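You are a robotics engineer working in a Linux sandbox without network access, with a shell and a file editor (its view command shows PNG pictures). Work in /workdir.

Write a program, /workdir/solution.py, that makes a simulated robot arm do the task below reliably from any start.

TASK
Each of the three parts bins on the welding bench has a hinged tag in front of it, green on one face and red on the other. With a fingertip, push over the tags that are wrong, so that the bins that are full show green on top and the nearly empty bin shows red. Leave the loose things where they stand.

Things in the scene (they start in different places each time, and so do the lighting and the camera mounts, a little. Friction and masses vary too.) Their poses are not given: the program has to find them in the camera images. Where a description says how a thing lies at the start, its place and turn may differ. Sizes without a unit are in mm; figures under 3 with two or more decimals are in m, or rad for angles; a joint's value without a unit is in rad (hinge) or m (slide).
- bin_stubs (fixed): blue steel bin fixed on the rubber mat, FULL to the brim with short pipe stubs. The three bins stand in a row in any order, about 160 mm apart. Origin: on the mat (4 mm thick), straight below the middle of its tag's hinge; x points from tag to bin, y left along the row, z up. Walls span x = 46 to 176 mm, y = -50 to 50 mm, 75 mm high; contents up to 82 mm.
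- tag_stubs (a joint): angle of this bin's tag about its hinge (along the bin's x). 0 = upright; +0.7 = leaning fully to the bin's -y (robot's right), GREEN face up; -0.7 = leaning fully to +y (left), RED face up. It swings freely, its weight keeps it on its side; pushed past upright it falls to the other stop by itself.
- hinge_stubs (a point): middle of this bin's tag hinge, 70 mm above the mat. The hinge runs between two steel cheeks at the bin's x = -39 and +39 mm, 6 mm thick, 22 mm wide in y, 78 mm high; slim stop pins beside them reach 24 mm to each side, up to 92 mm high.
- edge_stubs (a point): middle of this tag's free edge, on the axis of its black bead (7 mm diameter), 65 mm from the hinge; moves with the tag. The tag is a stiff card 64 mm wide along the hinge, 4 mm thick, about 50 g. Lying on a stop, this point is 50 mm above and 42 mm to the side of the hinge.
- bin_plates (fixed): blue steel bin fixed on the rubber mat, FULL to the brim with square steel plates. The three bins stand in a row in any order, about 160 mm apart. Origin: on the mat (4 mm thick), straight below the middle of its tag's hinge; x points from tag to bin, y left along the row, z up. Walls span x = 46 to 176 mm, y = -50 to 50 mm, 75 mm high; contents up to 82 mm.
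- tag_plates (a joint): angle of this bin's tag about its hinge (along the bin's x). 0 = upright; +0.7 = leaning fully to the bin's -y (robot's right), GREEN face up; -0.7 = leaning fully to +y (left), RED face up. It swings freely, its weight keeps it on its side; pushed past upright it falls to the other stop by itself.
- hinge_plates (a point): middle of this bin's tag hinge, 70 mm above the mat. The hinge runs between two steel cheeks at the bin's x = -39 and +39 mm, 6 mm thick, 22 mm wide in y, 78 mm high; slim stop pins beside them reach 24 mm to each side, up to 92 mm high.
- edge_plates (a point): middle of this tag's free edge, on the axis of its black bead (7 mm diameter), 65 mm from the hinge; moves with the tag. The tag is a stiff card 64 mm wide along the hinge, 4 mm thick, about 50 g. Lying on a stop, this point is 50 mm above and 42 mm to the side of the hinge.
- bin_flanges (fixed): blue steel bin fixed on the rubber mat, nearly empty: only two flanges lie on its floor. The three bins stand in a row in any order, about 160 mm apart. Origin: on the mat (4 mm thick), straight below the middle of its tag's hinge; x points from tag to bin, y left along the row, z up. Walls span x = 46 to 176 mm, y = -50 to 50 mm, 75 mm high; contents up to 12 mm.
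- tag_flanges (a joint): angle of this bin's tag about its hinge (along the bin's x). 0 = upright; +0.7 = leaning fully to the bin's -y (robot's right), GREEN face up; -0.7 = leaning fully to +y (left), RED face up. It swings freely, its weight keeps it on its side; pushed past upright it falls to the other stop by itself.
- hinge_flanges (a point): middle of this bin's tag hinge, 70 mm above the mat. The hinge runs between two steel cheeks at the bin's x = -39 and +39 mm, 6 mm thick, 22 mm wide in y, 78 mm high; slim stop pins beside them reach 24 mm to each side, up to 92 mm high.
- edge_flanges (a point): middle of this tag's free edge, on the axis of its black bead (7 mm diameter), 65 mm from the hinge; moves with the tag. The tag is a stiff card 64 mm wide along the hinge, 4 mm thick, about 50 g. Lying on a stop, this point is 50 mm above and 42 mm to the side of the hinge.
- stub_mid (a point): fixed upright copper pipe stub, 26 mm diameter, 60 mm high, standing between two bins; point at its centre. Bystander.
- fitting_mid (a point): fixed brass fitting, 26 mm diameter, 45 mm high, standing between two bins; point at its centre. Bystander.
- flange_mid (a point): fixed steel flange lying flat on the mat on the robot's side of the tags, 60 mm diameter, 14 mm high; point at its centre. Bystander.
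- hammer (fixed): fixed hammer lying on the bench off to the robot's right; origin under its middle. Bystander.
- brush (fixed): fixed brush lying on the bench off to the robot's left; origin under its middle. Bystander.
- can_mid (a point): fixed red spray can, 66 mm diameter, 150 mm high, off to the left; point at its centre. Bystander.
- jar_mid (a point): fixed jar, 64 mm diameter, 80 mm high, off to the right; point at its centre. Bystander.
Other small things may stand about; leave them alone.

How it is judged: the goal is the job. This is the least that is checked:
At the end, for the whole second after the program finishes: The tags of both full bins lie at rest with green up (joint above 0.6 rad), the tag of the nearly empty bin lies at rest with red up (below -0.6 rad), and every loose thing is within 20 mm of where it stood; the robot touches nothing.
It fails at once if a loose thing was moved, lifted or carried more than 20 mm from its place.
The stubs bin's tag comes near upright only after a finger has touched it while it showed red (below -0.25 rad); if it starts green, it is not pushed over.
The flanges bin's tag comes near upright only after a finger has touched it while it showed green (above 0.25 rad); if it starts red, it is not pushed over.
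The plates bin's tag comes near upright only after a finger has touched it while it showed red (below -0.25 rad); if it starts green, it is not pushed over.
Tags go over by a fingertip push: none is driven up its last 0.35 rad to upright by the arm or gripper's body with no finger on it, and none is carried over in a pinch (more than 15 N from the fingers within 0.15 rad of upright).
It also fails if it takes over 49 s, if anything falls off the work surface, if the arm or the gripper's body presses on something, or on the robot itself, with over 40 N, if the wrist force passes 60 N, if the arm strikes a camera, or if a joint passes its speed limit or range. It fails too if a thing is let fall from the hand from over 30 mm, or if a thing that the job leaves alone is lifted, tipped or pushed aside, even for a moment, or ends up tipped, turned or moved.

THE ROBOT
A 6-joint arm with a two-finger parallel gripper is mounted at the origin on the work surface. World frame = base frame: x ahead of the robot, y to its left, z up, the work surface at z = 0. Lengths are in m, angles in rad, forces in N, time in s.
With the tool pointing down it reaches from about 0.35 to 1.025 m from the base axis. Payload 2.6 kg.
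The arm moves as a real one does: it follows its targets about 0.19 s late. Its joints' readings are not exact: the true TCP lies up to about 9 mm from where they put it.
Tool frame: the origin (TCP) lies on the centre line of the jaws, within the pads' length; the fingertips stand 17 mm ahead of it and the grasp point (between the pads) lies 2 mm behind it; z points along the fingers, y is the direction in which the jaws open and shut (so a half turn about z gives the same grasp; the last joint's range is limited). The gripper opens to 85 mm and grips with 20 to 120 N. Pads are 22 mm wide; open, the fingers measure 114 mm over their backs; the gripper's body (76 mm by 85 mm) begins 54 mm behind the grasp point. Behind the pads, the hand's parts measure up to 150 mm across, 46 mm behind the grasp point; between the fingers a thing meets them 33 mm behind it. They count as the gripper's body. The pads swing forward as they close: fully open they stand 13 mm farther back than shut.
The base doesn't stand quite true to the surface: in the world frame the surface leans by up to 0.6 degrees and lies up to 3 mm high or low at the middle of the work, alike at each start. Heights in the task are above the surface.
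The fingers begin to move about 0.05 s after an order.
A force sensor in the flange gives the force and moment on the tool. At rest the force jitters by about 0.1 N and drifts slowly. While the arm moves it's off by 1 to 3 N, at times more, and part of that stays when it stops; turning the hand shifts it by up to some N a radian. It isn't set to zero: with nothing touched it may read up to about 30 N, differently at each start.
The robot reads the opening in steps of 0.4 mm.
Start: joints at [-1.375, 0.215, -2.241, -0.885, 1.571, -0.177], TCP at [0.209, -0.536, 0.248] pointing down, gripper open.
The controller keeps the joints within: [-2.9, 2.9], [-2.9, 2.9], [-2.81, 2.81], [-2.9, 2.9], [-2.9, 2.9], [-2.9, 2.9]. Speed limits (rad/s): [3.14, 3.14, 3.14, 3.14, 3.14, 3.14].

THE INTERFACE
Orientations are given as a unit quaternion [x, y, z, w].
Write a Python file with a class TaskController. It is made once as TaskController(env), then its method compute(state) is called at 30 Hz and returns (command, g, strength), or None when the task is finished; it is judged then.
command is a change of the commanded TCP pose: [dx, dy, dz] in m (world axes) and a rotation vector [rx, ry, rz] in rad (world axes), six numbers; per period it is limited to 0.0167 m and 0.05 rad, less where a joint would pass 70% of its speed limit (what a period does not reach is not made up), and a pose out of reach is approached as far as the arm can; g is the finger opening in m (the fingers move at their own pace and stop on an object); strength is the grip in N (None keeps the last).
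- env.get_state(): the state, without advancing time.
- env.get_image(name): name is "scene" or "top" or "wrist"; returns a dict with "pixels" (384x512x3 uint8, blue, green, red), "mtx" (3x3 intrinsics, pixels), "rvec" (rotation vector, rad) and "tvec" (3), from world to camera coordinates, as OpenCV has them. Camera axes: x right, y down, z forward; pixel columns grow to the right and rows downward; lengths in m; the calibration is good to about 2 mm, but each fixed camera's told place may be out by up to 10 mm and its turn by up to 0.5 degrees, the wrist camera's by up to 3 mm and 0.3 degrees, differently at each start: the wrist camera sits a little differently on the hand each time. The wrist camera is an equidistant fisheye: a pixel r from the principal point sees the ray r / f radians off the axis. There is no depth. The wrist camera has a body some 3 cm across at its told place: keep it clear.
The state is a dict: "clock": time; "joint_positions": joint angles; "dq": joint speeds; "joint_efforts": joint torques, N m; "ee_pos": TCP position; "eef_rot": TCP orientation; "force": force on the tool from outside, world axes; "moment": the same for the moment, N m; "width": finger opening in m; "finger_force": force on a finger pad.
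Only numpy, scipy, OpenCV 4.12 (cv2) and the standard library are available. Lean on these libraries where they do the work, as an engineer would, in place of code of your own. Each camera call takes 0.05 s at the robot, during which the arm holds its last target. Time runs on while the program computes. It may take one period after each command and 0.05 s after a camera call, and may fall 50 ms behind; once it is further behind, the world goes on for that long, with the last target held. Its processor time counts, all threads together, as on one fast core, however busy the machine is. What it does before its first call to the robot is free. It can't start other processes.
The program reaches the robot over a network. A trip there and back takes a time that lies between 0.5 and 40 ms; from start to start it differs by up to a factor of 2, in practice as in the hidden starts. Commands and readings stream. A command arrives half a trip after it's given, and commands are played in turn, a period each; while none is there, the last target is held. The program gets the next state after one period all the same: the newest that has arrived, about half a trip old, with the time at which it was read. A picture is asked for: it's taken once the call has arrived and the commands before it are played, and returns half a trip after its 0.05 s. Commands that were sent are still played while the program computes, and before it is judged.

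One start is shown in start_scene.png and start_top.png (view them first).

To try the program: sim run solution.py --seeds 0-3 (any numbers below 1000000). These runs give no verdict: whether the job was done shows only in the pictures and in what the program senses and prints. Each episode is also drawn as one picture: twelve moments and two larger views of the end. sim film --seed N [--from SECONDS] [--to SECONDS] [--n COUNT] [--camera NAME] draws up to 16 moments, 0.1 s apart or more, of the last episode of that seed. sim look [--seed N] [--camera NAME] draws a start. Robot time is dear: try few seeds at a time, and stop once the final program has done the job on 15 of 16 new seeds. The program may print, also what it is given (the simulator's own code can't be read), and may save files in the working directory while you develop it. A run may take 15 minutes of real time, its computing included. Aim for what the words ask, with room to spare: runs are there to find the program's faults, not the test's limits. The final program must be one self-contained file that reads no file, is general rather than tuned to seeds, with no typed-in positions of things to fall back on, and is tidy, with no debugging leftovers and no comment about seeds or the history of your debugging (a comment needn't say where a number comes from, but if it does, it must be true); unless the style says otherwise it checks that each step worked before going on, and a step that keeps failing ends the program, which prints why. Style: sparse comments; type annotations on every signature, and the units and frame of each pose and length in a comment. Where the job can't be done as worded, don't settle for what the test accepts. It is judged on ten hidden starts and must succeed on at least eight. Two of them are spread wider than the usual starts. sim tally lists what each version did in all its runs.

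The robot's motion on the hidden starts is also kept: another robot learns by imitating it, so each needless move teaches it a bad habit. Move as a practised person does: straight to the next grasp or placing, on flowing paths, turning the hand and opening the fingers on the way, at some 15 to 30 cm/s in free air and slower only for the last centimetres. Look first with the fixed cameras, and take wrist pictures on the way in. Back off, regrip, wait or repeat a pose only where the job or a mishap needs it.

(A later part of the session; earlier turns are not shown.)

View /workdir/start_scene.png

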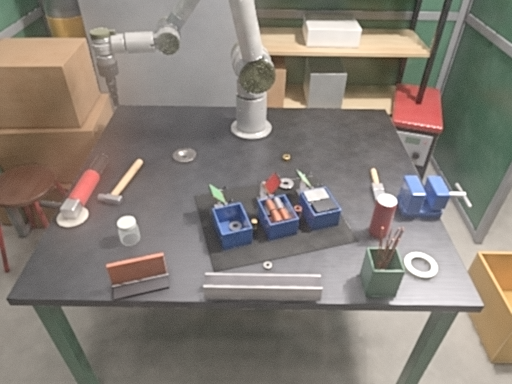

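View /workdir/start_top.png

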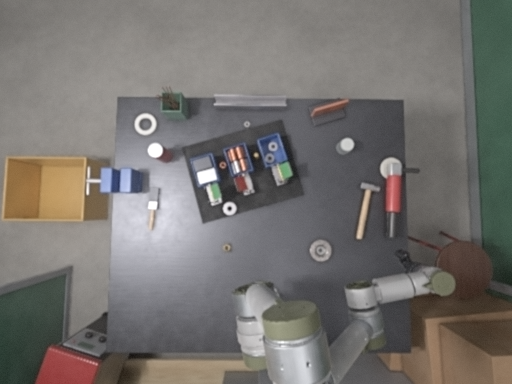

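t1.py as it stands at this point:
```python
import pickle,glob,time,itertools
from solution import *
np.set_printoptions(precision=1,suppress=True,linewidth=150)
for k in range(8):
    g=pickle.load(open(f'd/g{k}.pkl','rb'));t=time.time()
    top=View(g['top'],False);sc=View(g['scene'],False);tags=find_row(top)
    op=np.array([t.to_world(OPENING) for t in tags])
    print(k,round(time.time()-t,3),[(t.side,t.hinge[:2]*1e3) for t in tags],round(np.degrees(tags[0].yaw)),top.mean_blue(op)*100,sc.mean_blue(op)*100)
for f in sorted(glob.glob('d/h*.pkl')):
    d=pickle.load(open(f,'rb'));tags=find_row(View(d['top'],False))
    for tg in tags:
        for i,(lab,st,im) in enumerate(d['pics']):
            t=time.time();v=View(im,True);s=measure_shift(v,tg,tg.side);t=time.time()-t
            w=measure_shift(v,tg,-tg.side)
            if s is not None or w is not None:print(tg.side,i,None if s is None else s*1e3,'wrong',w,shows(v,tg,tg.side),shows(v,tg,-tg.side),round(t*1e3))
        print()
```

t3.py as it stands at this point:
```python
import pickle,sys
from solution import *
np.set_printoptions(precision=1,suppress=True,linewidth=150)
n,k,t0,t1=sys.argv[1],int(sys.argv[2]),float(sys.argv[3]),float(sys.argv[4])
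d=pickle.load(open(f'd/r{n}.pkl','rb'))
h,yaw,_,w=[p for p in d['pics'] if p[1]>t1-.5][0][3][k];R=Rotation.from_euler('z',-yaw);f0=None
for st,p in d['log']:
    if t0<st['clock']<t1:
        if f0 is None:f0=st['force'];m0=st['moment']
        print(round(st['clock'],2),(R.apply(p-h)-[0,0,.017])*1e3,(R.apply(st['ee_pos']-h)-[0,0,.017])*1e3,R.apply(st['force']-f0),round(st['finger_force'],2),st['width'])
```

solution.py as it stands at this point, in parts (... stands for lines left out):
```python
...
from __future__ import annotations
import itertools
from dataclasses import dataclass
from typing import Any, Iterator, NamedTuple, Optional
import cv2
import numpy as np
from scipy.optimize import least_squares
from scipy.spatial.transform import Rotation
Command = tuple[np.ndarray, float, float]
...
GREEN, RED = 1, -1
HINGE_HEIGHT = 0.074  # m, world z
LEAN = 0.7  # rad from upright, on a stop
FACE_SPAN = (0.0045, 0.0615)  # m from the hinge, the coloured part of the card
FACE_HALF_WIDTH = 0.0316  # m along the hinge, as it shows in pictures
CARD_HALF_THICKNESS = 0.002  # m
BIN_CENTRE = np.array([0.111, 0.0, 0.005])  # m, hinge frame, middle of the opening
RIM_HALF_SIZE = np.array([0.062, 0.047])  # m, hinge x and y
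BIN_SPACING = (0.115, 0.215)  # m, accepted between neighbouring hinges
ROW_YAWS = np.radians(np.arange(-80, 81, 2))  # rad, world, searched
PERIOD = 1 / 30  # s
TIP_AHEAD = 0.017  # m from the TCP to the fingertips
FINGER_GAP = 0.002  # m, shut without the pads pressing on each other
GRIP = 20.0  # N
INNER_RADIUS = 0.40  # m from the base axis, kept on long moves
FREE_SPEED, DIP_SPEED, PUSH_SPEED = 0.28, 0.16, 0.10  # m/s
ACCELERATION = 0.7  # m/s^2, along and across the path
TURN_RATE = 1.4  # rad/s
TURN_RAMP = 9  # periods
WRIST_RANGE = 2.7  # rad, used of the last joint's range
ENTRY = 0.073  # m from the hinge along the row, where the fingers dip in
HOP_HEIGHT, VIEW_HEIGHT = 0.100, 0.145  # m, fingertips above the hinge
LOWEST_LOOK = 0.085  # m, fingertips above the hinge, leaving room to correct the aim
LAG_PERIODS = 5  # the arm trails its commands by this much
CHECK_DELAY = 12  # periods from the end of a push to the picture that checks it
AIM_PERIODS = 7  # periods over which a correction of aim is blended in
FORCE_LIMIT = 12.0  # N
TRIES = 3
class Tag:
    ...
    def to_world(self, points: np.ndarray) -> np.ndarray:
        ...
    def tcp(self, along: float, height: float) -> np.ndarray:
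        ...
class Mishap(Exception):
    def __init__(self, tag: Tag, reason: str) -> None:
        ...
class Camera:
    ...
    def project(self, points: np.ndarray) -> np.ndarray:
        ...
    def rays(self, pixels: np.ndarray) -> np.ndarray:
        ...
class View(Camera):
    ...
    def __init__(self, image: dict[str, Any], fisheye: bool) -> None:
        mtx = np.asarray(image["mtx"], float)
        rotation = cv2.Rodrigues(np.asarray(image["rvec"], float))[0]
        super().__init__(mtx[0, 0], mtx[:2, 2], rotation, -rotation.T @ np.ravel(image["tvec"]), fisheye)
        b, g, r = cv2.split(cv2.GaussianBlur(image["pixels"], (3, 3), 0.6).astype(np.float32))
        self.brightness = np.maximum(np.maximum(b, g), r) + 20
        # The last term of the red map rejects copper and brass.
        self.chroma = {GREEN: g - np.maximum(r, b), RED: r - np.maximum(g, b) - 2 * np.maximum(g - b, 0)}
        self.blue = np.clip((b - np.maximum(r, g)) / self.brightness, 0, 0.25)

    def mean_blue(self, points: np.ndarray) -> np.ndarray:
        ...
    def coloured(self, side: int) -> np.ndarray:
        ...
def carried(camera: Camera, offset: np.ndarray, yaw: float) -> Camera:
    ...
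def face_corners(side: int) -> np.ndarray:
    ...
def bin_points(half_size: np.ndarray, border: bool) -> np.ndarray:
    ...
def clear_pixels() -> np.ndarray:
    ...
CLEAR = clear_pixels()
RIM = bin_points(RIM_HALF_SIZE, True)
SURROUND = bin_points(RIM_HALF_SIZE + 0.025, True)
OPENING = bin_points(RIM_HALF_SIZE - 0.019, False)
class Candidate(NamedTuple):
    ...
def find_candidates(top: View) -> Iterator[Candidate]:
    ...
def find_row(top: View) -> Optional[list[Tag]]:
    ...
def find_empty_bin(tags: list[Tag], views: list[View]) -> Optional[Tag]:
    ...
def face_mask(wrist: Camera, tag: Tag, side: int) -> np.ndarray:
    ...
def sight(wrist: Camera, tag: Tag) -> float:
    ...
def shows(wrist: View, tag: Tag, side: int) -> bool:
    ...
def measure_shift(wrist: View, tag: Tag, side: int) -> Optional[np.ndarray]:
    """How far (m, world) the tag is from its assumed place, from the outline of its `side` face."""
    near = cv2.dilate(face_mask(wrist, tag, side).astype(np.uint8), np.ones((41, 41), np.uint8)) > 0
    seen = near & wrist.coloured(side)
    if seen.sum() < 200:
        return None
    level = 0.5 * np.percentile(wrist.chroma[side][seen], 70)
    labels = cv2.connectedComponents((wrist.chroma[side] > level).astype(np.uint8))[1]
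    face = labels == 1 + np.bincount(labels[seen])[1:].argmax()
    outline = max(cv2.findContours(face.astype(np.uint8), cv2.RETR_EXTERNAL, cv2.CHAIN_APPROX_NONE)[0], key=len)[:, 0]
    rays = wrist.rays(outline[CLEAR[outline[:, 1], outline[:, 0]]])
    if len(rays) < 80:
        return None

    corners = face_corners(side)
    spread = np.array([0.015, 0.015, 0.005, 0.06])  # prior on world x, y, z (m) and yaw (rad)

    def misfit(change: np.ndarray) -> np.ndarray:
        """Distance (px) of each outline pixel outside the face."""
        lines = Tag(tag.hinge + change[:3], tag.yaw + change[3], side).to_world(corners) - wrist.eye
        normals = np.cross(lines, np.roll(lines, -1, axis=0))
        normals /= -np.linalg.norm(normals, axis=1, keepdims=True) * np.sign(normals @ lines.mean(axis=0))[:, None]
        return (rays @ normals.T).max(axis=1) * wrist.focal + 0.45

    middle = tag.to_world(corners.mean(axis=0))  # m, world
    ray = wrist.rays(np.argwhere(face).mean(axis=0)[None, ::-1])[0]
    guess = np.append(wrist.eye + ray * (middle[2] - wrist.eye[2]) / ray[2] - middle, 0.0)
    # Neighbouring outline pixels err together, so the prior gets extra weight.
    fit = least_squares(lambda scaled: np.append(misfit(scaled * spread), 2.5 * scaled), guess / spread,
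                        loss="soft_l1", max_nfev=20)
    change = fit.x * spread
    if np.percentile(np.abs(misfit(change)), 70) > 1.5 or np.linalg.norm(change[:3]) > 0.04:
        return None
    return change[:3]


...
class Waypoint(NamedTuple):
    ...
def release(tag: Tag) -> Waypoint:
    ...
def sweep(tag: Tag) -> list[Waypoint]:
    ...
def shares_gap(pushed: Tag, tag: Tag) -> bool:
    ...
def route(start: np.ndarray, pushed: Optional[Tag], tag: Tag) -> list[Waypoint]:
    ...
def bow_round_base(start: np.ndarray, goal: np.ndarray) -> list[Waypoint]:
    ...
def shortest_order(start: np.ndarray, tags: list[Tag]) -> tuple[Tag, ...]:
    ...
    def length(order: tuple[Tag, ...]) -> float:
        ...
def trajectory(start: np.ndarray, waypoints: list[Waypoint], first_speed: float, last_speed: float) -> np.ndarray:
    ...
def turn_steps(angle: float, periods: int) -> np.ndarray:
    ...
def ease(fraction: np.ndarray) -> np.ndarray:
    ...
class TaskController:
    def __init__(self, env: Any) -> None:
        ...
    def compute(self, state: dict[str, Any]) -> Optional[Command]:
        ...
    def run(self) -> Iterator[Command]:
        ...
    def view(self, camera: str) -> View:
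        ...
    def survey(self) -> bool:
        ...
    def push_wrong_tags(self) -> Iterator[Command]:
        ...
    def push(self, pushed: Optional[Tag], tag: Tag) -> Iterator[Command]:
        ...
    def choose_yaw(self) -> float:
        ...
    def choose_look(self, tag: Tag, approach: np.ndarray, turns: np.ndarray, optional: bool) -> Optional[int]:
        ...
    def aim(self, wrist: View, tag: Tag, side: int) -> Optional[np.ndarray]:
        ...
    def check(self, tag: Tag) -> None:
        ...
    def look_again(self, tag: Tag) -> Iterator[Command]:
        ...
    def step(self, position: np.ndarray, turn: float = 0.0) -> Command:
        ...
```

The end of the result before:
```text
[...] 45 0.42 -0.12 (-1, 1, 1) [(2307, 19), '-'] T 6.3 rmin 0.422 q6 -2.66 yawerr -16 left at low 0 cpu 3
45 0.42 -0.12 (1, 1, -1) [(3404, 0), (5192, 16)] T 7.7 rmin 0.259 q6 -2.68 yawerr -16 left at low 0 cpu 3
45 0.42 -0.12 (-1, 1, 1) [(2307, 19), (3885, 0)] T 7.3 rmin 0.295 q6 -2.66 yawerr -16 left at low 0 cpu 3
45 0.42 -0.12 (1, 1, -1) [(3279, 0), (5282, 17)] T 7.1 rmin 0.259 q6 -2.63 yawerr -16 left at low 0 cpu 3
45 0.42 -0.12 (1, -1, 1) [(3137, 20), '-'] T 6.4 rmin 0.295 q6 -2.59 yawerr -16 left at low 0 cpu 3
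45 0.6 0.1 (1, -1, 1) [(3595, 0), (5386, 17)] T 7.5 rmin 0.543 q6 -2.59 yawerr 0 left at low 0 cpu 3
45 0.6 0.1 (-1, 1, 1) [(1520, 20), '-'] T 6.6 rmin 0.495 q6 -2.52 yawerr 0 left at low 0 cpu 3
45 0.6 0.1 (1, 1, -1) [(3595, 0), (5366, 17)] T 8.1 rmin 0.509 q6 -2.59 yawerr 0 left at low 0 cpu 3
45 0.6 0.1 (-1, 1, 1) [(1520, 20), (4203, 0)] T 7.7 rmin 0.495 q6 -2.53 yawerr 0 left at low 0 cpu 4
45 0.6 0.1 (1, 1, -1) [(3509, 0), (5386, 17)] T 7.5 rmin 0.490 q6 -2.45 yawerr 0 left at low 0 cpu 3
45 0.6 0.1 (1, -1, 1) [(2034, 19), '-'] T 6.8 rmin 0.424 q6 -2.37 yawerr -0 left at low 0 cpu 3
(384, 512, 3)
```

```bash
cd /workdir; cat > t6.py <<'E'
import pickle
from solution import *
np.set_printoptions(precision=0,suppress=True,linewidth=150)
g=pickle.load(open('d/g1.pkl','rb'))['top'];ims=[]
for s in range(100,140):
    p=cv2.imread(f'lk/{s}.png');v=View(dict(g,pixels=p),False);tags=find_row(v)
    if not tags: print(s,'FAIL');ims.append(cv2.resize(p[90:270,130:390],None,fx=1.4,fy=1.4));continue
    b=v.mean_blue(np.array([t.to_world(OPENING) for t in tags]));e=find_empty_bin(tags,[v])
    sc=[round(float((v.mean_blue(t.to_world(RIM)[None])-v.mean_blue(t.to_world(SURROUND)[None]))[0]),2) for t in tags]
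    pk=[round(float((v.chroma[t.side]/v.brightness)[tuple(v.project(t.to_world(face_corners(t.side).mean(0))).round().astype(int)[::-1])]),2) for t in tags]
    print(s,[t.side for t in tags],tags[1].hinge[:2]*1e3,round(np.degrees(tags[0].yaw)),np.linalg.norm(np.diff([t.hinge for t in tags],axis=0),axis=1)*1e3,'r',round(min(np.hypot(*t.hinge[:2]) for t in tags),2),b*100,sc,pk)
    q=cv2.resize(p[90:270,130:390],None,fx=1.4,fy=1.4)
    for t in tags: cv2.circle(q,tuple(((v.project(t.to_world(np.array([-.06,0,0])))-[130,90])*1.4).astype(int)),4,(0,255,255) if t is e else (255,255,0),-1)
    cv2.putText(q,str(s),(3,15),0,.5,(0,255,255),1);ims.append(q)
cv2.imwrite('o.png',np.vstack([np.hstack(ims[i:i+5]) for i in range(0,40,5)]))
E
python3 t6.py
```

View /workdir/o.png

```text
100 [1, -1, 1] [440.  86.] -4 [161. 159.] r 0.43 [14.  0.  3.] [0.14, 0.09, 0.09] [0.26, 0.34, 0.23]
101 [-1, 1, 1] [442.  87.] -4 [156. 164.] r 0.43 [ 1.  2. 15.] [0.1, 0.1, 0.17] [0.49, 0.25, 0.24]
102 [1, -1, 1] [433.  97.] -2 [163. 157.] r 0.43 [ 2.  1. 15.] [0.1, 0.08, 0.17] [0.24, 0.46, 0.22]
103 [1, 1, -1] [ 505. -136.] 14 [154. 160.] r 0.47 [15.  2.  1.] [0.18, 0.12, 0.13] [0.28, 0.28, 0.48]
104 [1, -1, 1] [573. -70.] -8 [167. 154.] r 0.58 [ 4.  2. 15.] [0.1, 0.07, 0.15] [0.28, 0.48, 0.25]
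105 [-1, 1, 1] [609.  63.] -2 [153. 154.] r 0.61 [ 0. 11.  2.] [0.07, 0.14, 0.08] [0.48, 0.27, 0.26]
106 [1, -1, 1] [504.  -7.] -12 [160. 156.] r 0.5 [ 4.  0. 15.] [0.1, 0.1, 0.15] [0.26, 0.37, 0.25]
107 [1, 1, -1] [446.  57.] 14 [162. 153.] r 0.45 [14.  4.  0.] [0.15, 0.09, 0.09] [0.27, 0.25, 0.48]
108 [1, 1, -1] [518. -95.] -2 [163. 157.] r 0.53 [16.  3.  0.] [0.16, 0.1, 0.08] [0.27, 0.27, 0.52]
109 [1, 1, -1] [406. -54.] -10 [164. 157.] r 0.41 [15.  2.  3.] [0.17, 0.12, 0.09] [0.27, 0.25, 0.49]
110 [1, -1, 1] [491.  68.] -12 [162. 157.] r 0.47 [ 2.  1. 15.] [0.09, 0.07, 0.15] [0.26, 0.5, 0.23]
111 [-1, 1, 1] [528. -34.] 18 [152. 156.] r 0.51 [ 1.  3. 17.] [0.1, 0.12, 0.16] [0.49, 0.27, 0.23]
112 [1, -1, 1] [523.  16.] -14 [164. 155.] r 0.51 [ 3.  1. 15.] [0.1, 0.1, 0.17] [0.26, 0.43, 0.25]
113 [-1, 1, 1] [445.  -5.] 6 [159. 159.] r 0.44 [ 1. 15.  4.] [0.08, 0.14, 0.08] [0.49, 0.25, 0.23]
114 [1, -1, 1] [466. -71.] -16 [159. 160.] r 0.47 [18.  0.  5.] [0.14, 0.09, 0.09] [0.24, 0.35, 0.25]
115 [-1, 1, 1] [553.  79.] 6 [157. 154.] r 0.56 [ 0.  2. 16.] [0.07, 0.08, 0.15] [0.5, 0.27, 0.26]
116 [-1, 1, 1] [504.  28.] -12 [154. 160.] r 0.5 [ 0.  3. 16.] [0.09, 0.1, 0.14] [0.49, 0.24, 0.22]
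117 [1, 1, -1] [427.  52.] -6 [156. 161.] r 0.42 [14.  4.  2.] [0.16, 0.12, 0.07] [0.28, 0.27, 0.48]
118 [-1, 1, 1] [498.  95.] -12 [158. 150.] r 0.47 [ 0. 14.  4.] [0.1, 0.15, 0.11] [0.49, 0.26, 0.25]
119 [1, 1, -1] [429. -50.] -4 [161. 154.] r 0.43 [14.  3.  2.] [0.15, 0.11, 0.07] [0.28, 0.28, 0.47]
120 [1, -1, 1] [ 521. -101.] -4 [169. 156.] r 0.53 [ 2.  1. 16.] [0.09, 0.09, 0.18] [0.28, 0.53, 0.26]
121 [-1, 1, 1] [470. -86.] 16 [155. 165.] r 0.43 [ 0.  4. 14.] [0.09, 0.1, 0.14] [0.46, 0.28, 0.27]
122 [-1, 1, 1] [573.  39.] 16 [164. 157.] r 0.56 [0. 2. 9.] [0.06, 0.07, 0.12] [0.45, 0.23, 0.23]
123 [1, 1, -1] [502. -12.] 2 [163. 162.] r 0.5 [ 4. 13.  0.] [0.1, 0.15, 0.06] [0.27, 0.26, 0.53]
124 [-1, 1, 1] [569.  32.] 12 [157. 163.] r 0.57 [ 1. 15.  4.] [0.12, 0.18, 0.13] [0.49, 0.25, 0.23]
125 [-1, 1, 1] [468. -34.] 10 [151. 163.] r 0.46 [ 0.  3. 14.] [0.08, 0.09, 0.12] [0.37, 0.22, 0.2]
126 [1, -1, 1] [528.  34.] 6 [160. 154.] r 0.53 [11.  0.  3.] [0.13, 0.07, 0.08] [0.26, 0.52, 0.24]
127 [1, -1, 1] [422. -49.] 8 [159. 160.] r 0.42 [ 3.  1. 14.] [0.09, 0.09, 0.13] [0.27, 0.49, 0.25]
128 [1, 1, -1] [550.  47.] -8 [154. 161.] r 0.54 [ 3. 17.  1.] [0.11, 0.18, 0.11] [0.28, 0.27, 0.47]
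129 [1, 1, -1] [ 406. -114.] -20 [155. 167.] r 0.42 [ 5. 16.  2.] [0.1, 0.16, 0.08] [0.27, 0.26, 0.5]
130 [1, -1, 1] [454. -56.] 8 [164. 158.] r 0.44 [16.  0.  3.] [0.13, 0.08, 0.08] [0.25, 0.38, 0.25]
131 [1, 1, -1] [540.  41.] -6 [162. 159.] r 0.54 [15.  4.  1.] [0.17, 0.12, 0.1] [0.27, 0.26, 0.5]
132 [1, -1, 1] [521. -42.] 26 [154. 156.] r 0.47 [ 4.  0. 15.] [0.1, 0.1, 0.15] [0.27, 0.47, 0.26]
133 [1, -1, 1] [490. -58.] 8 [164. 153.] r 0.48 [18.  0.  3.] [0.17, 0.11, 0.1] [0.24, 0.41, 0.23]
134 [1, 1, -1] [490.  80.] 40 [158. 163.] r 0.44 [ 3. 14.  1.] [0.09, 0.16, 0.1] [0.2, 0.27, 0.49]
135 [-1, 1, 1] [476. -80.] 20 [153. 156.] r 0.42 [ 0. 17.  2.] [0.1, 0.15, 0.09] [0.43, 0.26, 0.25]
136 [1, -1, 1] [500. -70.] 14 [166. 153.] r 0.47 [15.  0.  3.] [0.16, 0.1, 0.09] [0.27, 0.43, 0.24]
137 [-1, 1, 1] [418. -26.] -16 [154. 156.] r 0.42 [ 0.  3. 13.] [0.11, 0.1, 0.15] [0.45, 0.27, 0.26]
138 [1, -1, 1] [490. -80.] 2 [162. 156.] r 0.49 [16.  1.  3.] [0.13, 0.07, 0.08] [0.22, 0.39, 0.22]
139 [-1, 1, 1] [480. -63.] -4 [154. 153.] r 0.48 [ 0. 14.  2.] [0.1, 0.15, 0.08] [0.45, 0.27, 0.26]
```

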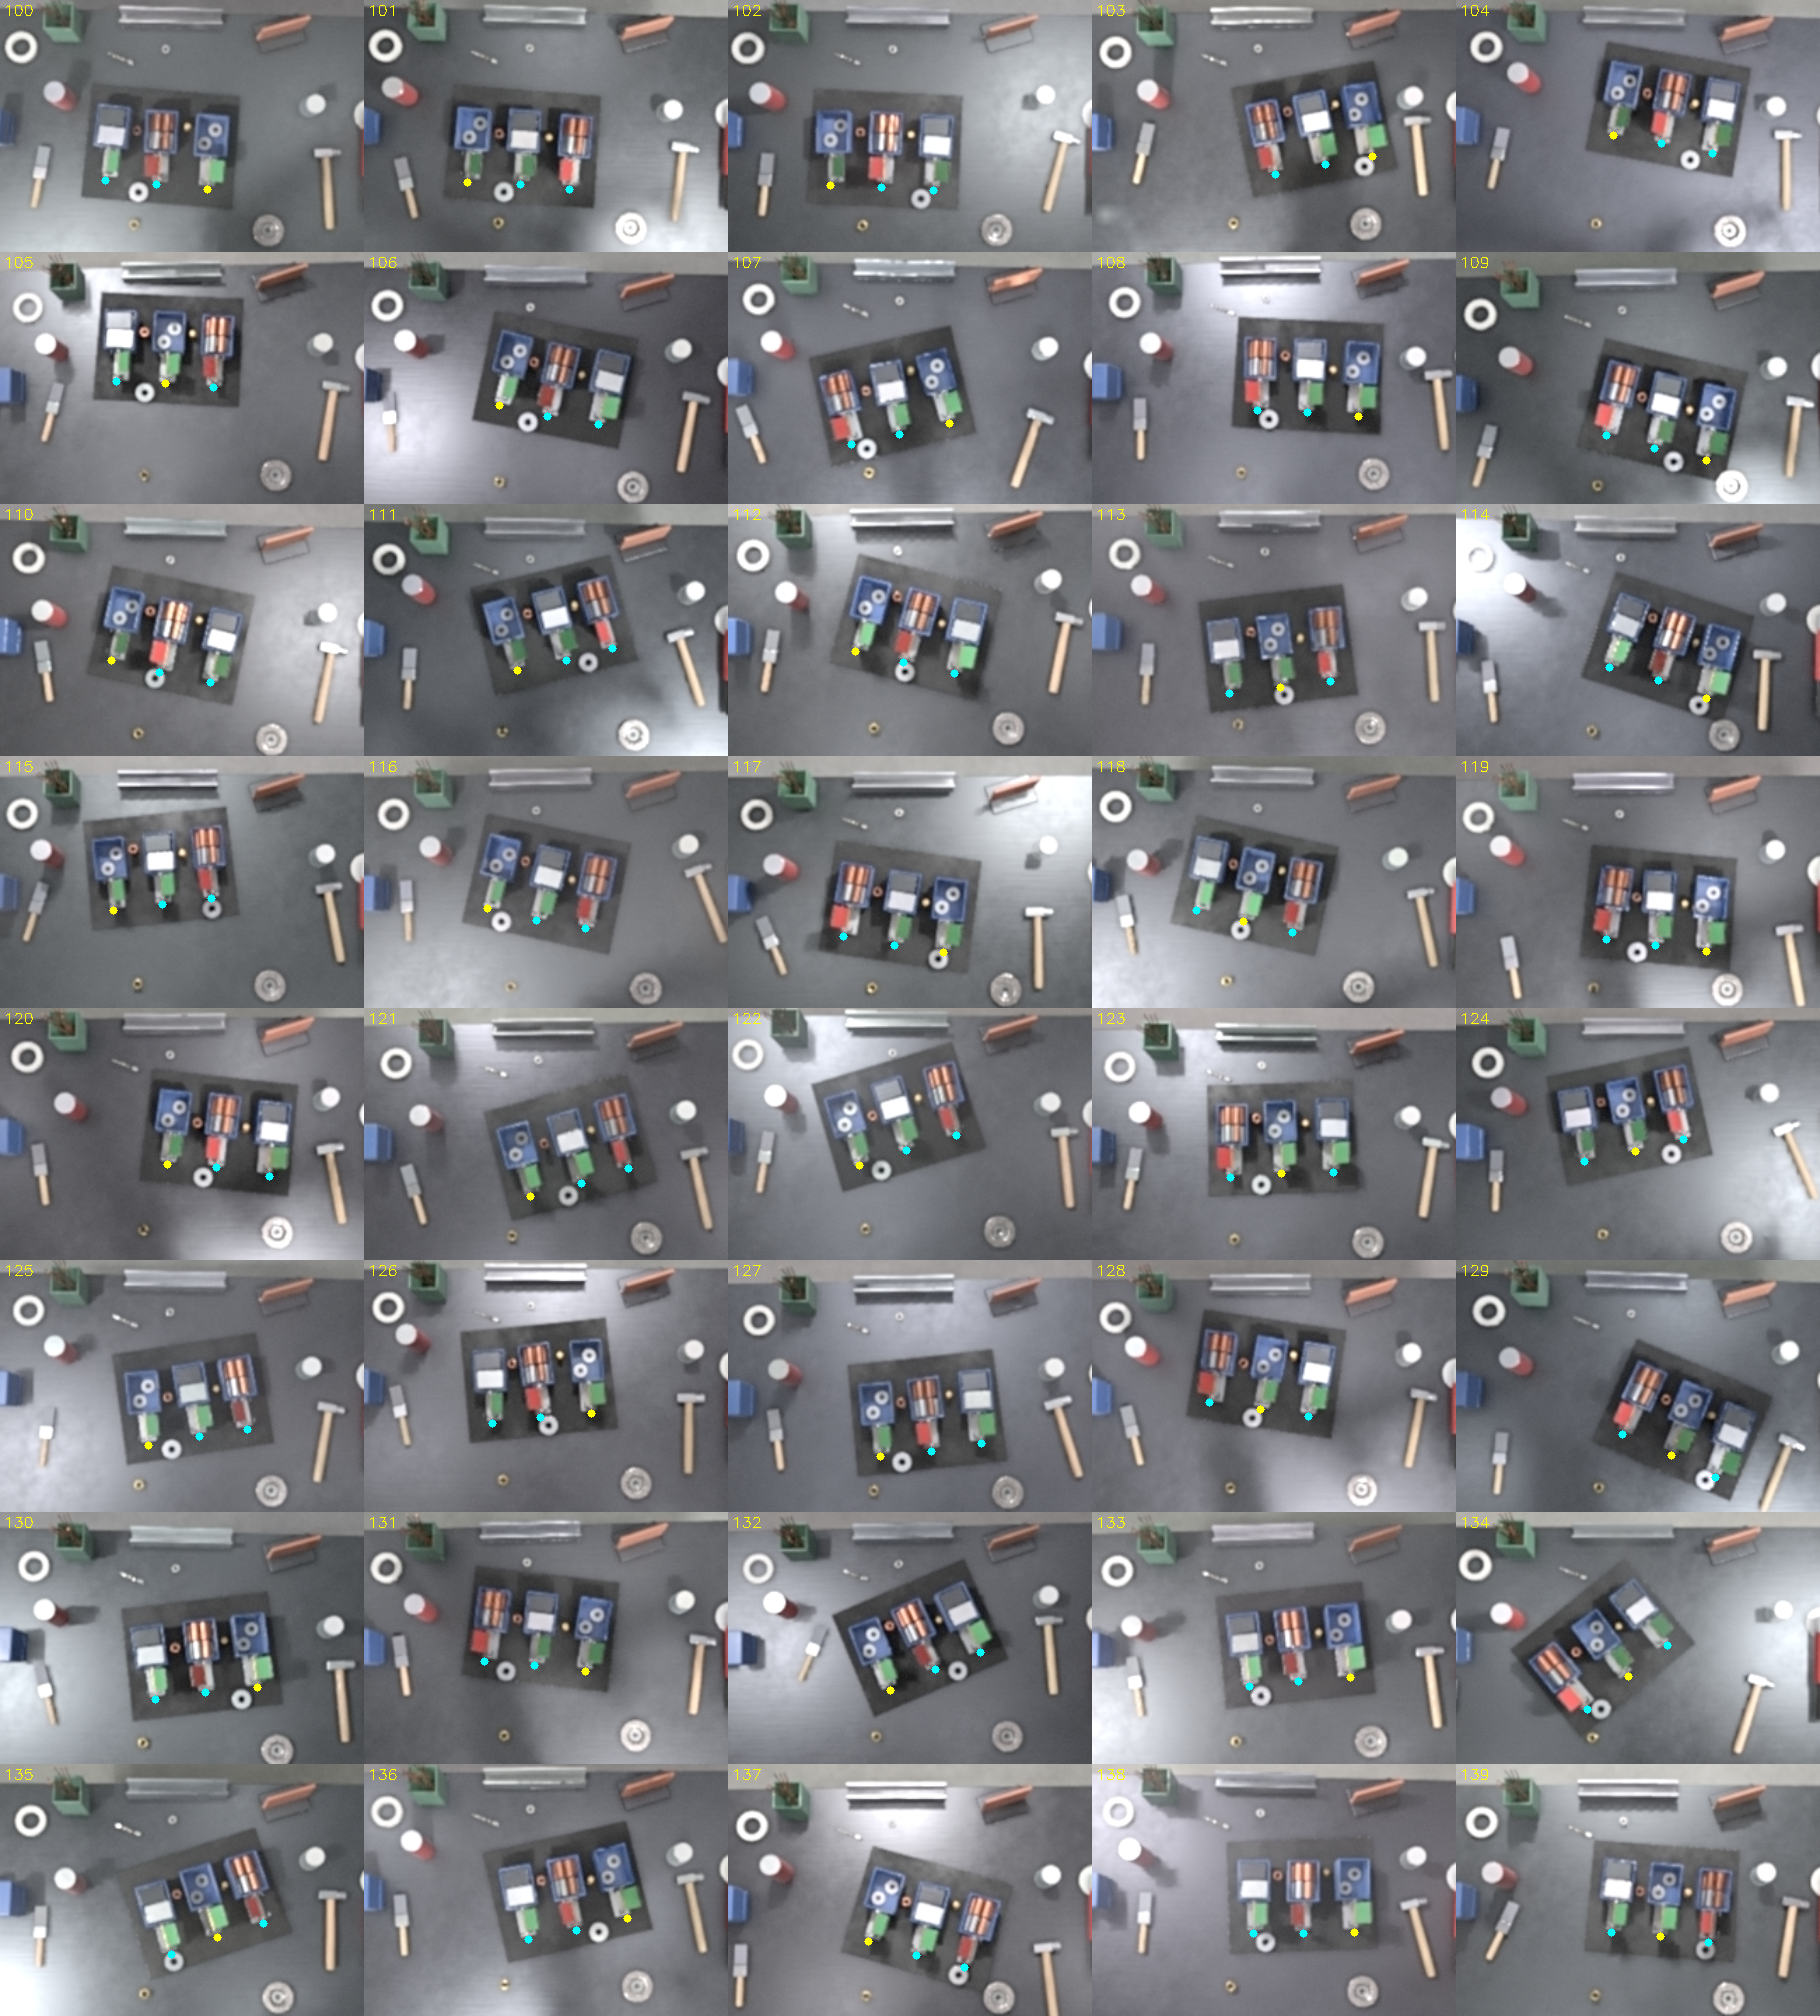

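```bash
cd /workdir; cat solution.py wrap.txt > dbg.py; sim run dbg.py --seeds 134,122,105,135
cat solution.py wrap.txt > miss.py; cat >> miss.py <<'E'
_sw=sweep
def sweep(tag):
    up=np.array([0,0,.04 if tag.failures==0 and tag.wanted==GREEN else 0])
    return [w._replace(position=w.position+up) for w in _sw(tag)]
E
sim run miss.py --seeds 132
```

```text
seed 134: ran (9.05 s)
  peaks (forces smoothed over 0.04 s; joint_speed as a share of its limit): {'wrist_N': 1.67, 'joint_speed': 0.32}
  printed:
    aim 2.88 middle 1 [-1.9 16.2 -7.5]
    check 4.72 middle 2860 0.99
    aim 5.12 left -1 [ 1.  -4.8  9.7]
    check 7.67 left 4205 0.98
    All tags are right.
    log 12889 [(1, 1), (-1, -1), (1, 1)]
seed 122: ran (8.97 s)
  peaks (forces smoothed over 0.04 s; joint_speed as a share of its limit): {'wrist_N': 1.57, 'joint_speed': 0.31}
  printed:
    aim 2.11 right -1 [ 7.1 10.3 -7.6]
    check 4.47 right 2916 0.86
    aim 5.62 left 1 [-1.1 -2.8  3.1]
    check 7.62 left 2659 1.0
    All tags are right.
    log 833 [(1, 1), (1, 1), (-1, -1)]
seed 105: ran (8.07 s)
  peaks (forces smoothed over 0.04 s; joint_speed as a share of its limit): {'wrist_N': 1.59, 'joint_speed': 0.23}
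  printed:
    aim 2.28 right -1 [-12.6 -10.   -5.4]
    check 4.67 right 2208 0.99
    check 6.71 middle 2604 0.97
    All tags are right.
    log 42395 [(1, 1), (-1, -1), (1, 1)]
seed 135: ran (7.83 s)
  peaks (forces smoothed over 0.04 s; joint_speed as a share of its limit): {'wrist_N': 1.8, 'joint_speed': 0.33}
  printed:
    aim 2.01 right -1 [ 1.1  8.6 -5.9]
    check 4.47 right 2433 0.99
    check 6.47 middle 2622 0.87
    All tags are right.
    log 15376 [(1, 1), (-1, -1), (1, 1)]
seed 105 drawn, picture: /workdir/pics/film_22_105.png
seed 122 drawn, picture: /workdir/pics/film_22_122.png
seed 134 drawn, picture: /workdir/pics/film_22_134.png
seed 135 drawn, picture: /workdir/pics/film_22_135.png
4 run
seed 132: ran (11.62 s)
  peaks (forces smoothed over 0.04 s; joint_speed as a share of its limit): {'wrist_N': 1.69, 'joint_speed': 0.32}
  printed:
    aim 2.21 middle -1 [ -8.1  15.3 -13.7]
    check 4.33 middle 2705 0.0
    middle tag: nofall
    aim 5.66 middle 1 None
    aim 5.66 middle -1 [-1.4 -6.7  9.2]
    aim 5.66 middle -1 [0.1 0.2 0.3]
    check 8.24 middle 2294 1.0
    check 10.27 left 2653 0.93
    All tags are right.
    log 32755 [(1, 1), (1, 1), (-1, -1)]
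seed 132 drawn, picture: /workdir/pics/film_23_132.png
1 run
```

```bash
cd /workdir; cat > t7.py <<'E'
import pickle,sys,glob
from solution import *
np.set_printoptions(precision=1,suppress=True,linewidth=150)
ims=[]
for n in sys.argv[1:]:
    d=pickle.load(open(f'd/r{n}.pkl','rb'));T0=find_row(View([p for p in d['pics'] if p[0]=='top'][0][2],False))
    for c,t,im,tags in d['pics']:
        if c!='wrist' or not tags:continue
        v=View(im,True)
        for k,(h,y,s,w) in enumerate(tags):
            tg=Tag(T0[k].hinge,y,s);sg=sight(v,tg)
            if sg<1200:continue
            r=measure_shift(v,tg,s);print(n,round(t,2),k,s,int(sg),None if r is None else r*1e3)
            if r is not None:
                q=v.project(Tag(tg.hinge+r,y,s).to_world(face_corners(s)));c0=np.maximum(q.mean(0).astype(int)-60,0)
                p=np.zeros((120,120,3),np.uint8);x=im['pixels'][c0[1]:c0[1]+120,c0[0]:c0[0]+120];p[:x.shape[0],:x.shape[1]]=x;p=cv2.resize(p,None,fx=3,fy=3,interpolation=cv2.INTER_CUBIC)
                for u in q: cv2.circle(p,tuple(((u-c0+.5)*3).astype(int)),2,(0,255,255),-1)
                cv2.putText(p,f'{n} {t:.2f} {r[2]*1e3:.0f}',(3,15),0,.5,(0,255,255),1);ims.append(p)
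    print()
ims=(ims+[ims[0]*0]*20)[:20]
cv2.imwrite('o.png',np.vstack([np.hstack(ims[i:i+5]) for i in range(0,20,5)]))
E
python3 t7.py 32755 12889 833 42395 15376 3846 4076 36284 9218
```

View /workdir/o.png

```text
32755 2.21 0 1 2932 [-14.2  19.2   4.7]
32755 2.21 1 -1 1683 [ -8.1  15.3 -13.7]
32755 4.33 2 1 1544 [-8.8 10.9 -2.2]
32755 5.66 1 -1 3035 [-9.5  8.6 -4. ]
32755 5.66 1 -1 3050 [-9.3  8.8 -4. ]

12889 2.88 1 1 3115 [-1.9 16.2 -7.5]
12889 5.12 2 -1 5569 [-0.9 11.4  2.5]
12889 7.67 2 1 1231 [-2.  11.2 -5.2]

833 2.11 0 -1 2151 [ 7.1 10.3 -7.6]
833 5.62 2 1 4296 [ 6.1  7.5 -4.3]
833 7.62 2 -1 2383 [ 5.8  6.9 -4.6]

42395 2.28 0 -1 1928 [-12.6 -10.   -5.4]
42395 4.67 0 1 1412 [-11.3  -8.9  -0.7]
42395 6.71 1 -1 2963 [-12.1  -8.1  -3.3]
42395 6.71 2 1 2738 [-15.9  -9.2  -2.8]

15376 2.01 0 -1 2193 [ 1.1  8.6 -5.9]
15376 6.47 2 1 3471 [ 3.9  9.4 -5.3]

3846 2.12 0 1 2738 [-3.7  3.2 -0.7]
3846 3.95 0 -1 1264 [-2.6  2.4 -3.5]
3846 4.62 1 -1 4286 [-8.5 -2.  -3.6]
3846 6.94 1 1 2709 [-7.9 -1.3  0.5]

4076 2.35 1 1 2709 [ 0.4 -7.6 -2.3]
4076 4.21 1 -1 3500 [ 1.1 -8.4 -3.4]
4076 4.83 2 -1 4805 [ -0.5 -12.4  -2.9]
4076 7.16 2 1 2696 [ -0.6 -11.8   0.1]

36284 2.25 1 -1 2981 [-14.3  -0.7  -7.1]
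36284 4.44 1 1 1431 [-11.6  -1.7  -1.5]
36284 6.47 2 -1 2916 [-10.6  -0.7  -5.1]

9218 1.73 0 -1 3156 [-2.  13.  -2.3]
9218 5.12 2 1 4024 [-5.2 11.6 -1.1]
9218 7.12 2 -1 2261 [-4.5 11.2 -3.7]
```

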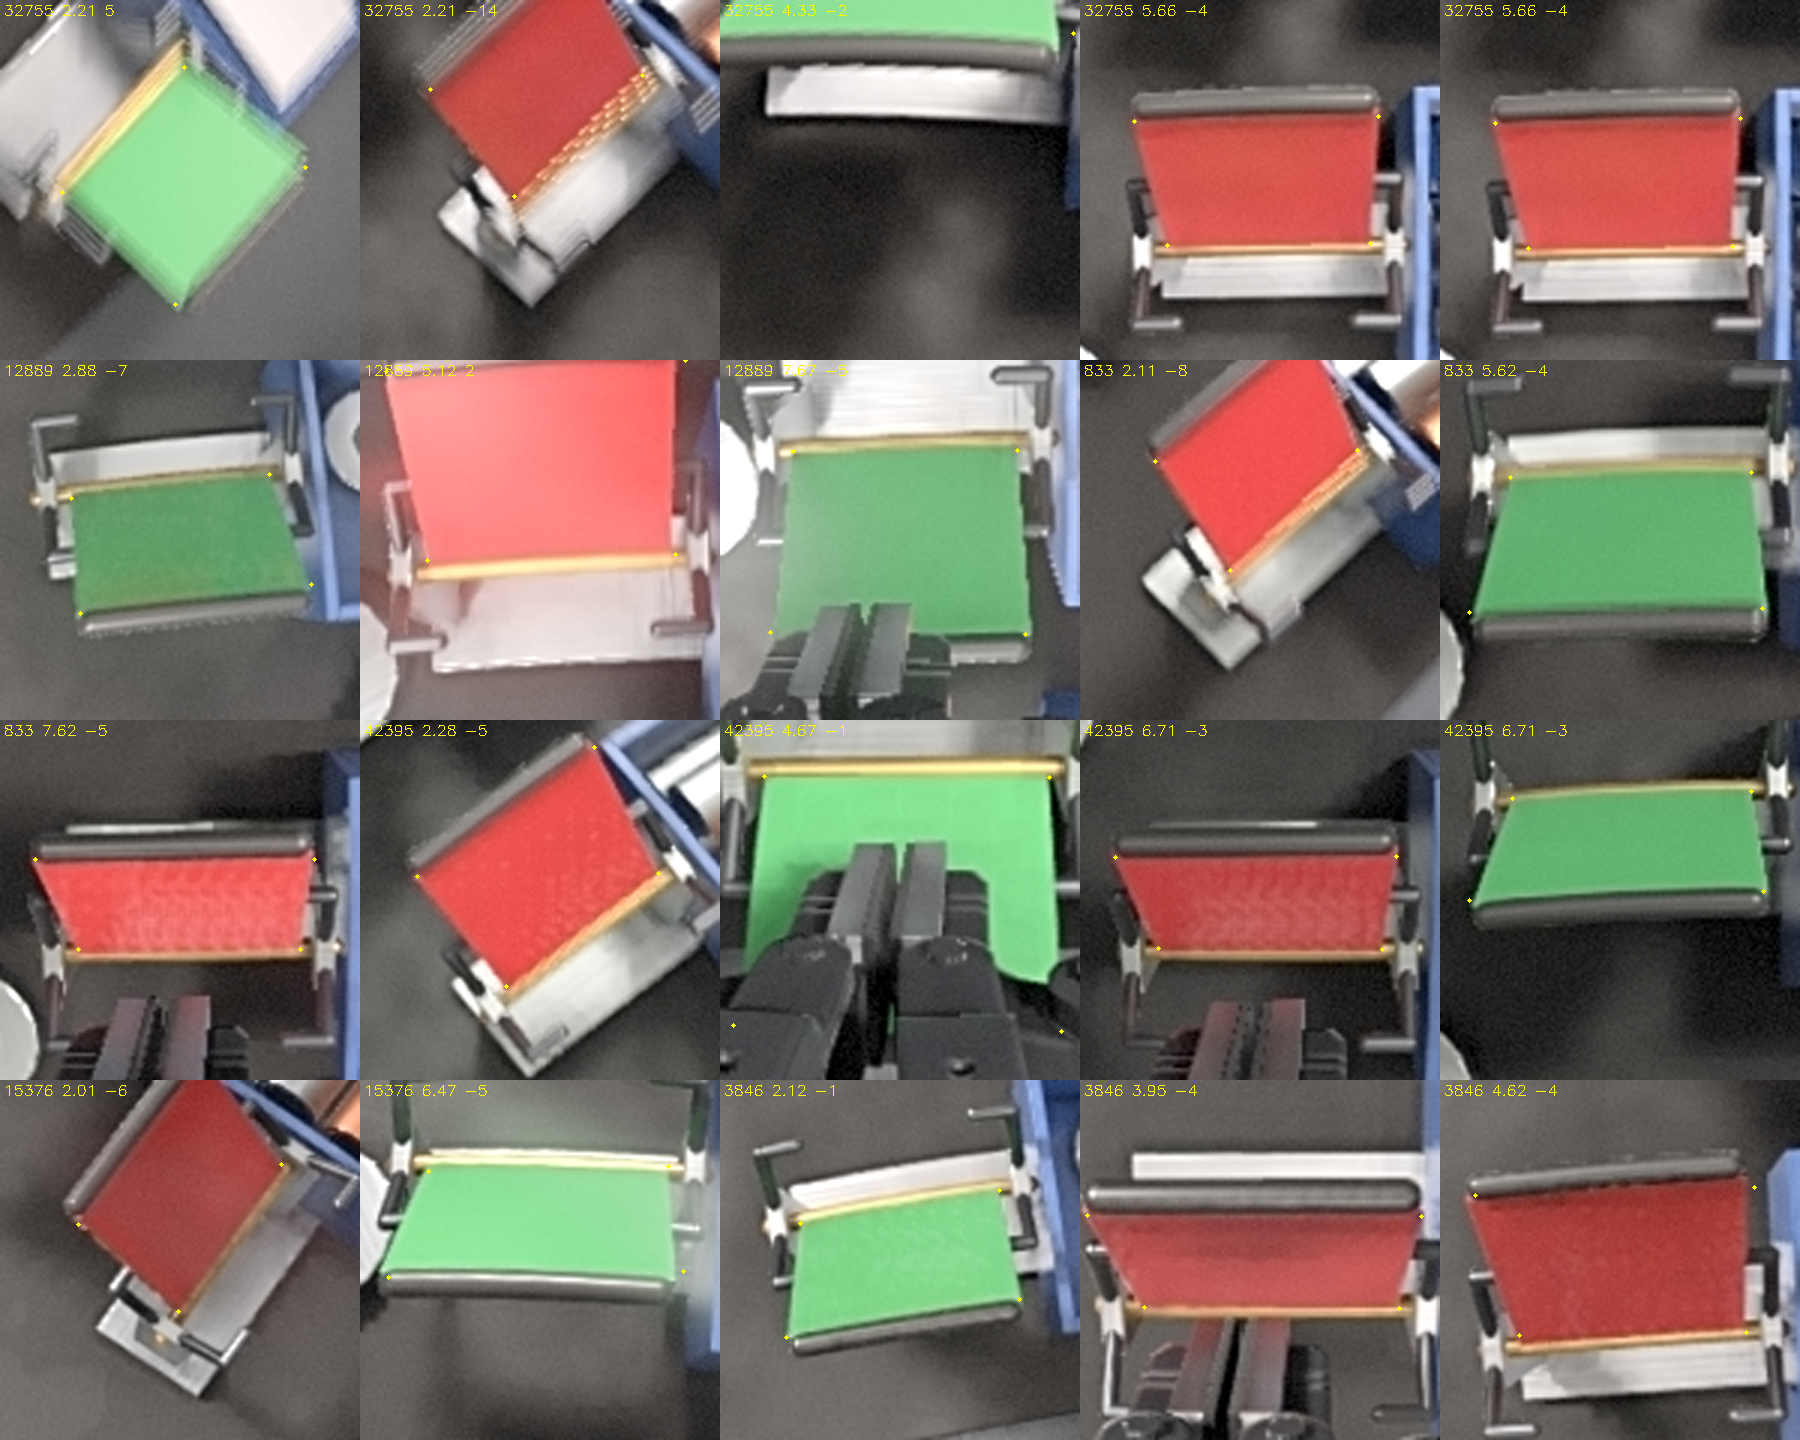

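```bash
cd /workdir; python3 - <<'E'
s=open('solution.py').read()
def rep(a,b):
    global s
    assert s.count(a)==1,a
    s=s.replace(a,b)
rep('''        self.blue =''','''        # Linear, and near zero on grey, brass and blue, so that a blurred edge lies at half its height.
        self.green_minus_red = 1.5 * g - r - 0.5 * b
        self.blue =''')
rep('''    face = labels == 1 + np.bincount(labels[seen])[1:].argmax()
''','''    core = labels == 1 + np.bincount(labels[seen])[1:].argmax()
    colour = side * wrist.green_minus_red
    face = (cv2.dilate(core.astype(np.uint8), np.ones((7, 7), np.uint8)) > 0) & (colour > 0.5 * np.median(colour[core]))
''')
open('solution.py','w').write(s)
E
python3 t7.py 32755 12889 833 42395 15376 3846 4076 36284 9218; python3 t1.py | tail -28
```

```text
32755 2.21 0 1 2932 [-15.7  21.3   8.4]
32755 2.21 1 -1 1683 [-9.8 12.  -4.4]
32755 4.33 2 1 1544 [-8.8 11.  -2.5]
32755 5.66 1 -1 3035 [-9.1  8.5 -0.1]
32755 5.66 1 -1 3050 [-9.2  8.5 -0.3]

12889 2.88 1 1 3115 [-1.9 16.3 -4.9]
12889 5.12 2 -1 5569 [-0.3 10.2  4.9]
12889 7.67 2 1 1231 [-2.1 11.4 -5.2]

833 2.11 0 -1 2151 [ 5.9  9.  -2.7]
833 5.62 2 1 4296 [ 6.1  7.7 -4.4]
833 7.62 2 -1 2383 [ 5.8  7.5 -1.8]

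42395 2.28 0 -1 1928 [-13.1 -11.1  -1.7]
42395 4.67 0 1 1412 [-11.5  -8.7  -1.1]
42395 6.71 1 -1 2963 [-11.9  -7.6  -0.6]
42395 6.71 2 1 2738 [-16.   -9.2  -2.1]

15376 2.01 0 -1 2193 [-0.   7.3 -0.7]
15376 6.47 2 1 3471 [ 3.9  9.3 -4.3]

3846 2.12 0 1 2738 [-3.5  3.3 -0.3]
3846 3.95 0 -1 1264 [-2.5  3.3 -1.4]
3846 4.62 1 -1 4286 [-8.4 -2.3 -0.7]
3846 6.94 1 1 2709 [-7.7 -1.   0.1]

4076 2.35 1 1 2709 [ 0.7 -7.5 -1.3]
4076 4.21 1 -1 3500 [ 0.9 -7.5 -1.2]
4076 4.83 2 -1 4805 [ -0.4 -12.7  -0.3]
4076 7.16 2 1 2696 [ -0.5 -11.5  -0.1]

36284 2.25 1 -1 2981 [-13.3  -2.5   0.1]
36284 4.44 1 1 1431 [-11.3  -1.3  -2. ]
36284 6.47 2 -1 2916 [-10.1  -0.2  -1.1]

9218 1.73 0 -1 3156 [-2.2 12.1  0.9]
9218 5.12 2 1 4024 [-5.1 11.8 -1.1]
9218 7.12 2 -1 2261 [-4.1 12.   0.4]

1 5 [-3.9  5.4 -0.1] wrong None True False 10
1 6 [-3.8  5.2 -1.4] wrong None True False 9

-1 2 [-13.   -3.8   1.5] wrong None True False 10
-1 3 [-12.6  -4.    1.4] wrong None True False 11
-1 4 [-12.1  -3.4   0.3] wrong None True False 11
-1 5 [-10.6  -3.2   1.1] wrong None True False 11
-1 6 [-9.4 -2.4 -0.1] wrong None True False 9

1 6 [-10.4  -1.2  -2.7] wrong None True False 9
1 7 [-8.2 -0.  -0.5] wrong None True False 10

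1 1 [ 1.2 -6.  -1.7] wrong None True False 8
1 2 [ 1.2 -7.2  0.6] wrong None True False 9
1 3 [ 1.4 -6.8 -1.7] wrong None True False 8
1 4 [ 1.7 -6.   0.7] wrong None True False 10
1 5 [ 1.3 -2.8  0.7] wrong None True False 9
1 6 [ 1.4 -1.3  0.6] wrong None True False 9

1 4 [ 1.  -5.2 -3.9] wrong None False False 8
1 5 [ 1.2 -6.2  0.8] wrong None True False 8
1 6 [ 1.2 -4.9  0.1] wrong None True False 9
1 7 [ 1.3 -4.  -0.6] wrong None True False 9

-1 5 [ -0.  -13.4  -0.2] wrong None True False 8
-1 6 [ -0.1 -12.2  -1.5] wrong None True False 8
-1 7 [  0.9 -11.1   0.7] wrong None True False 8
```

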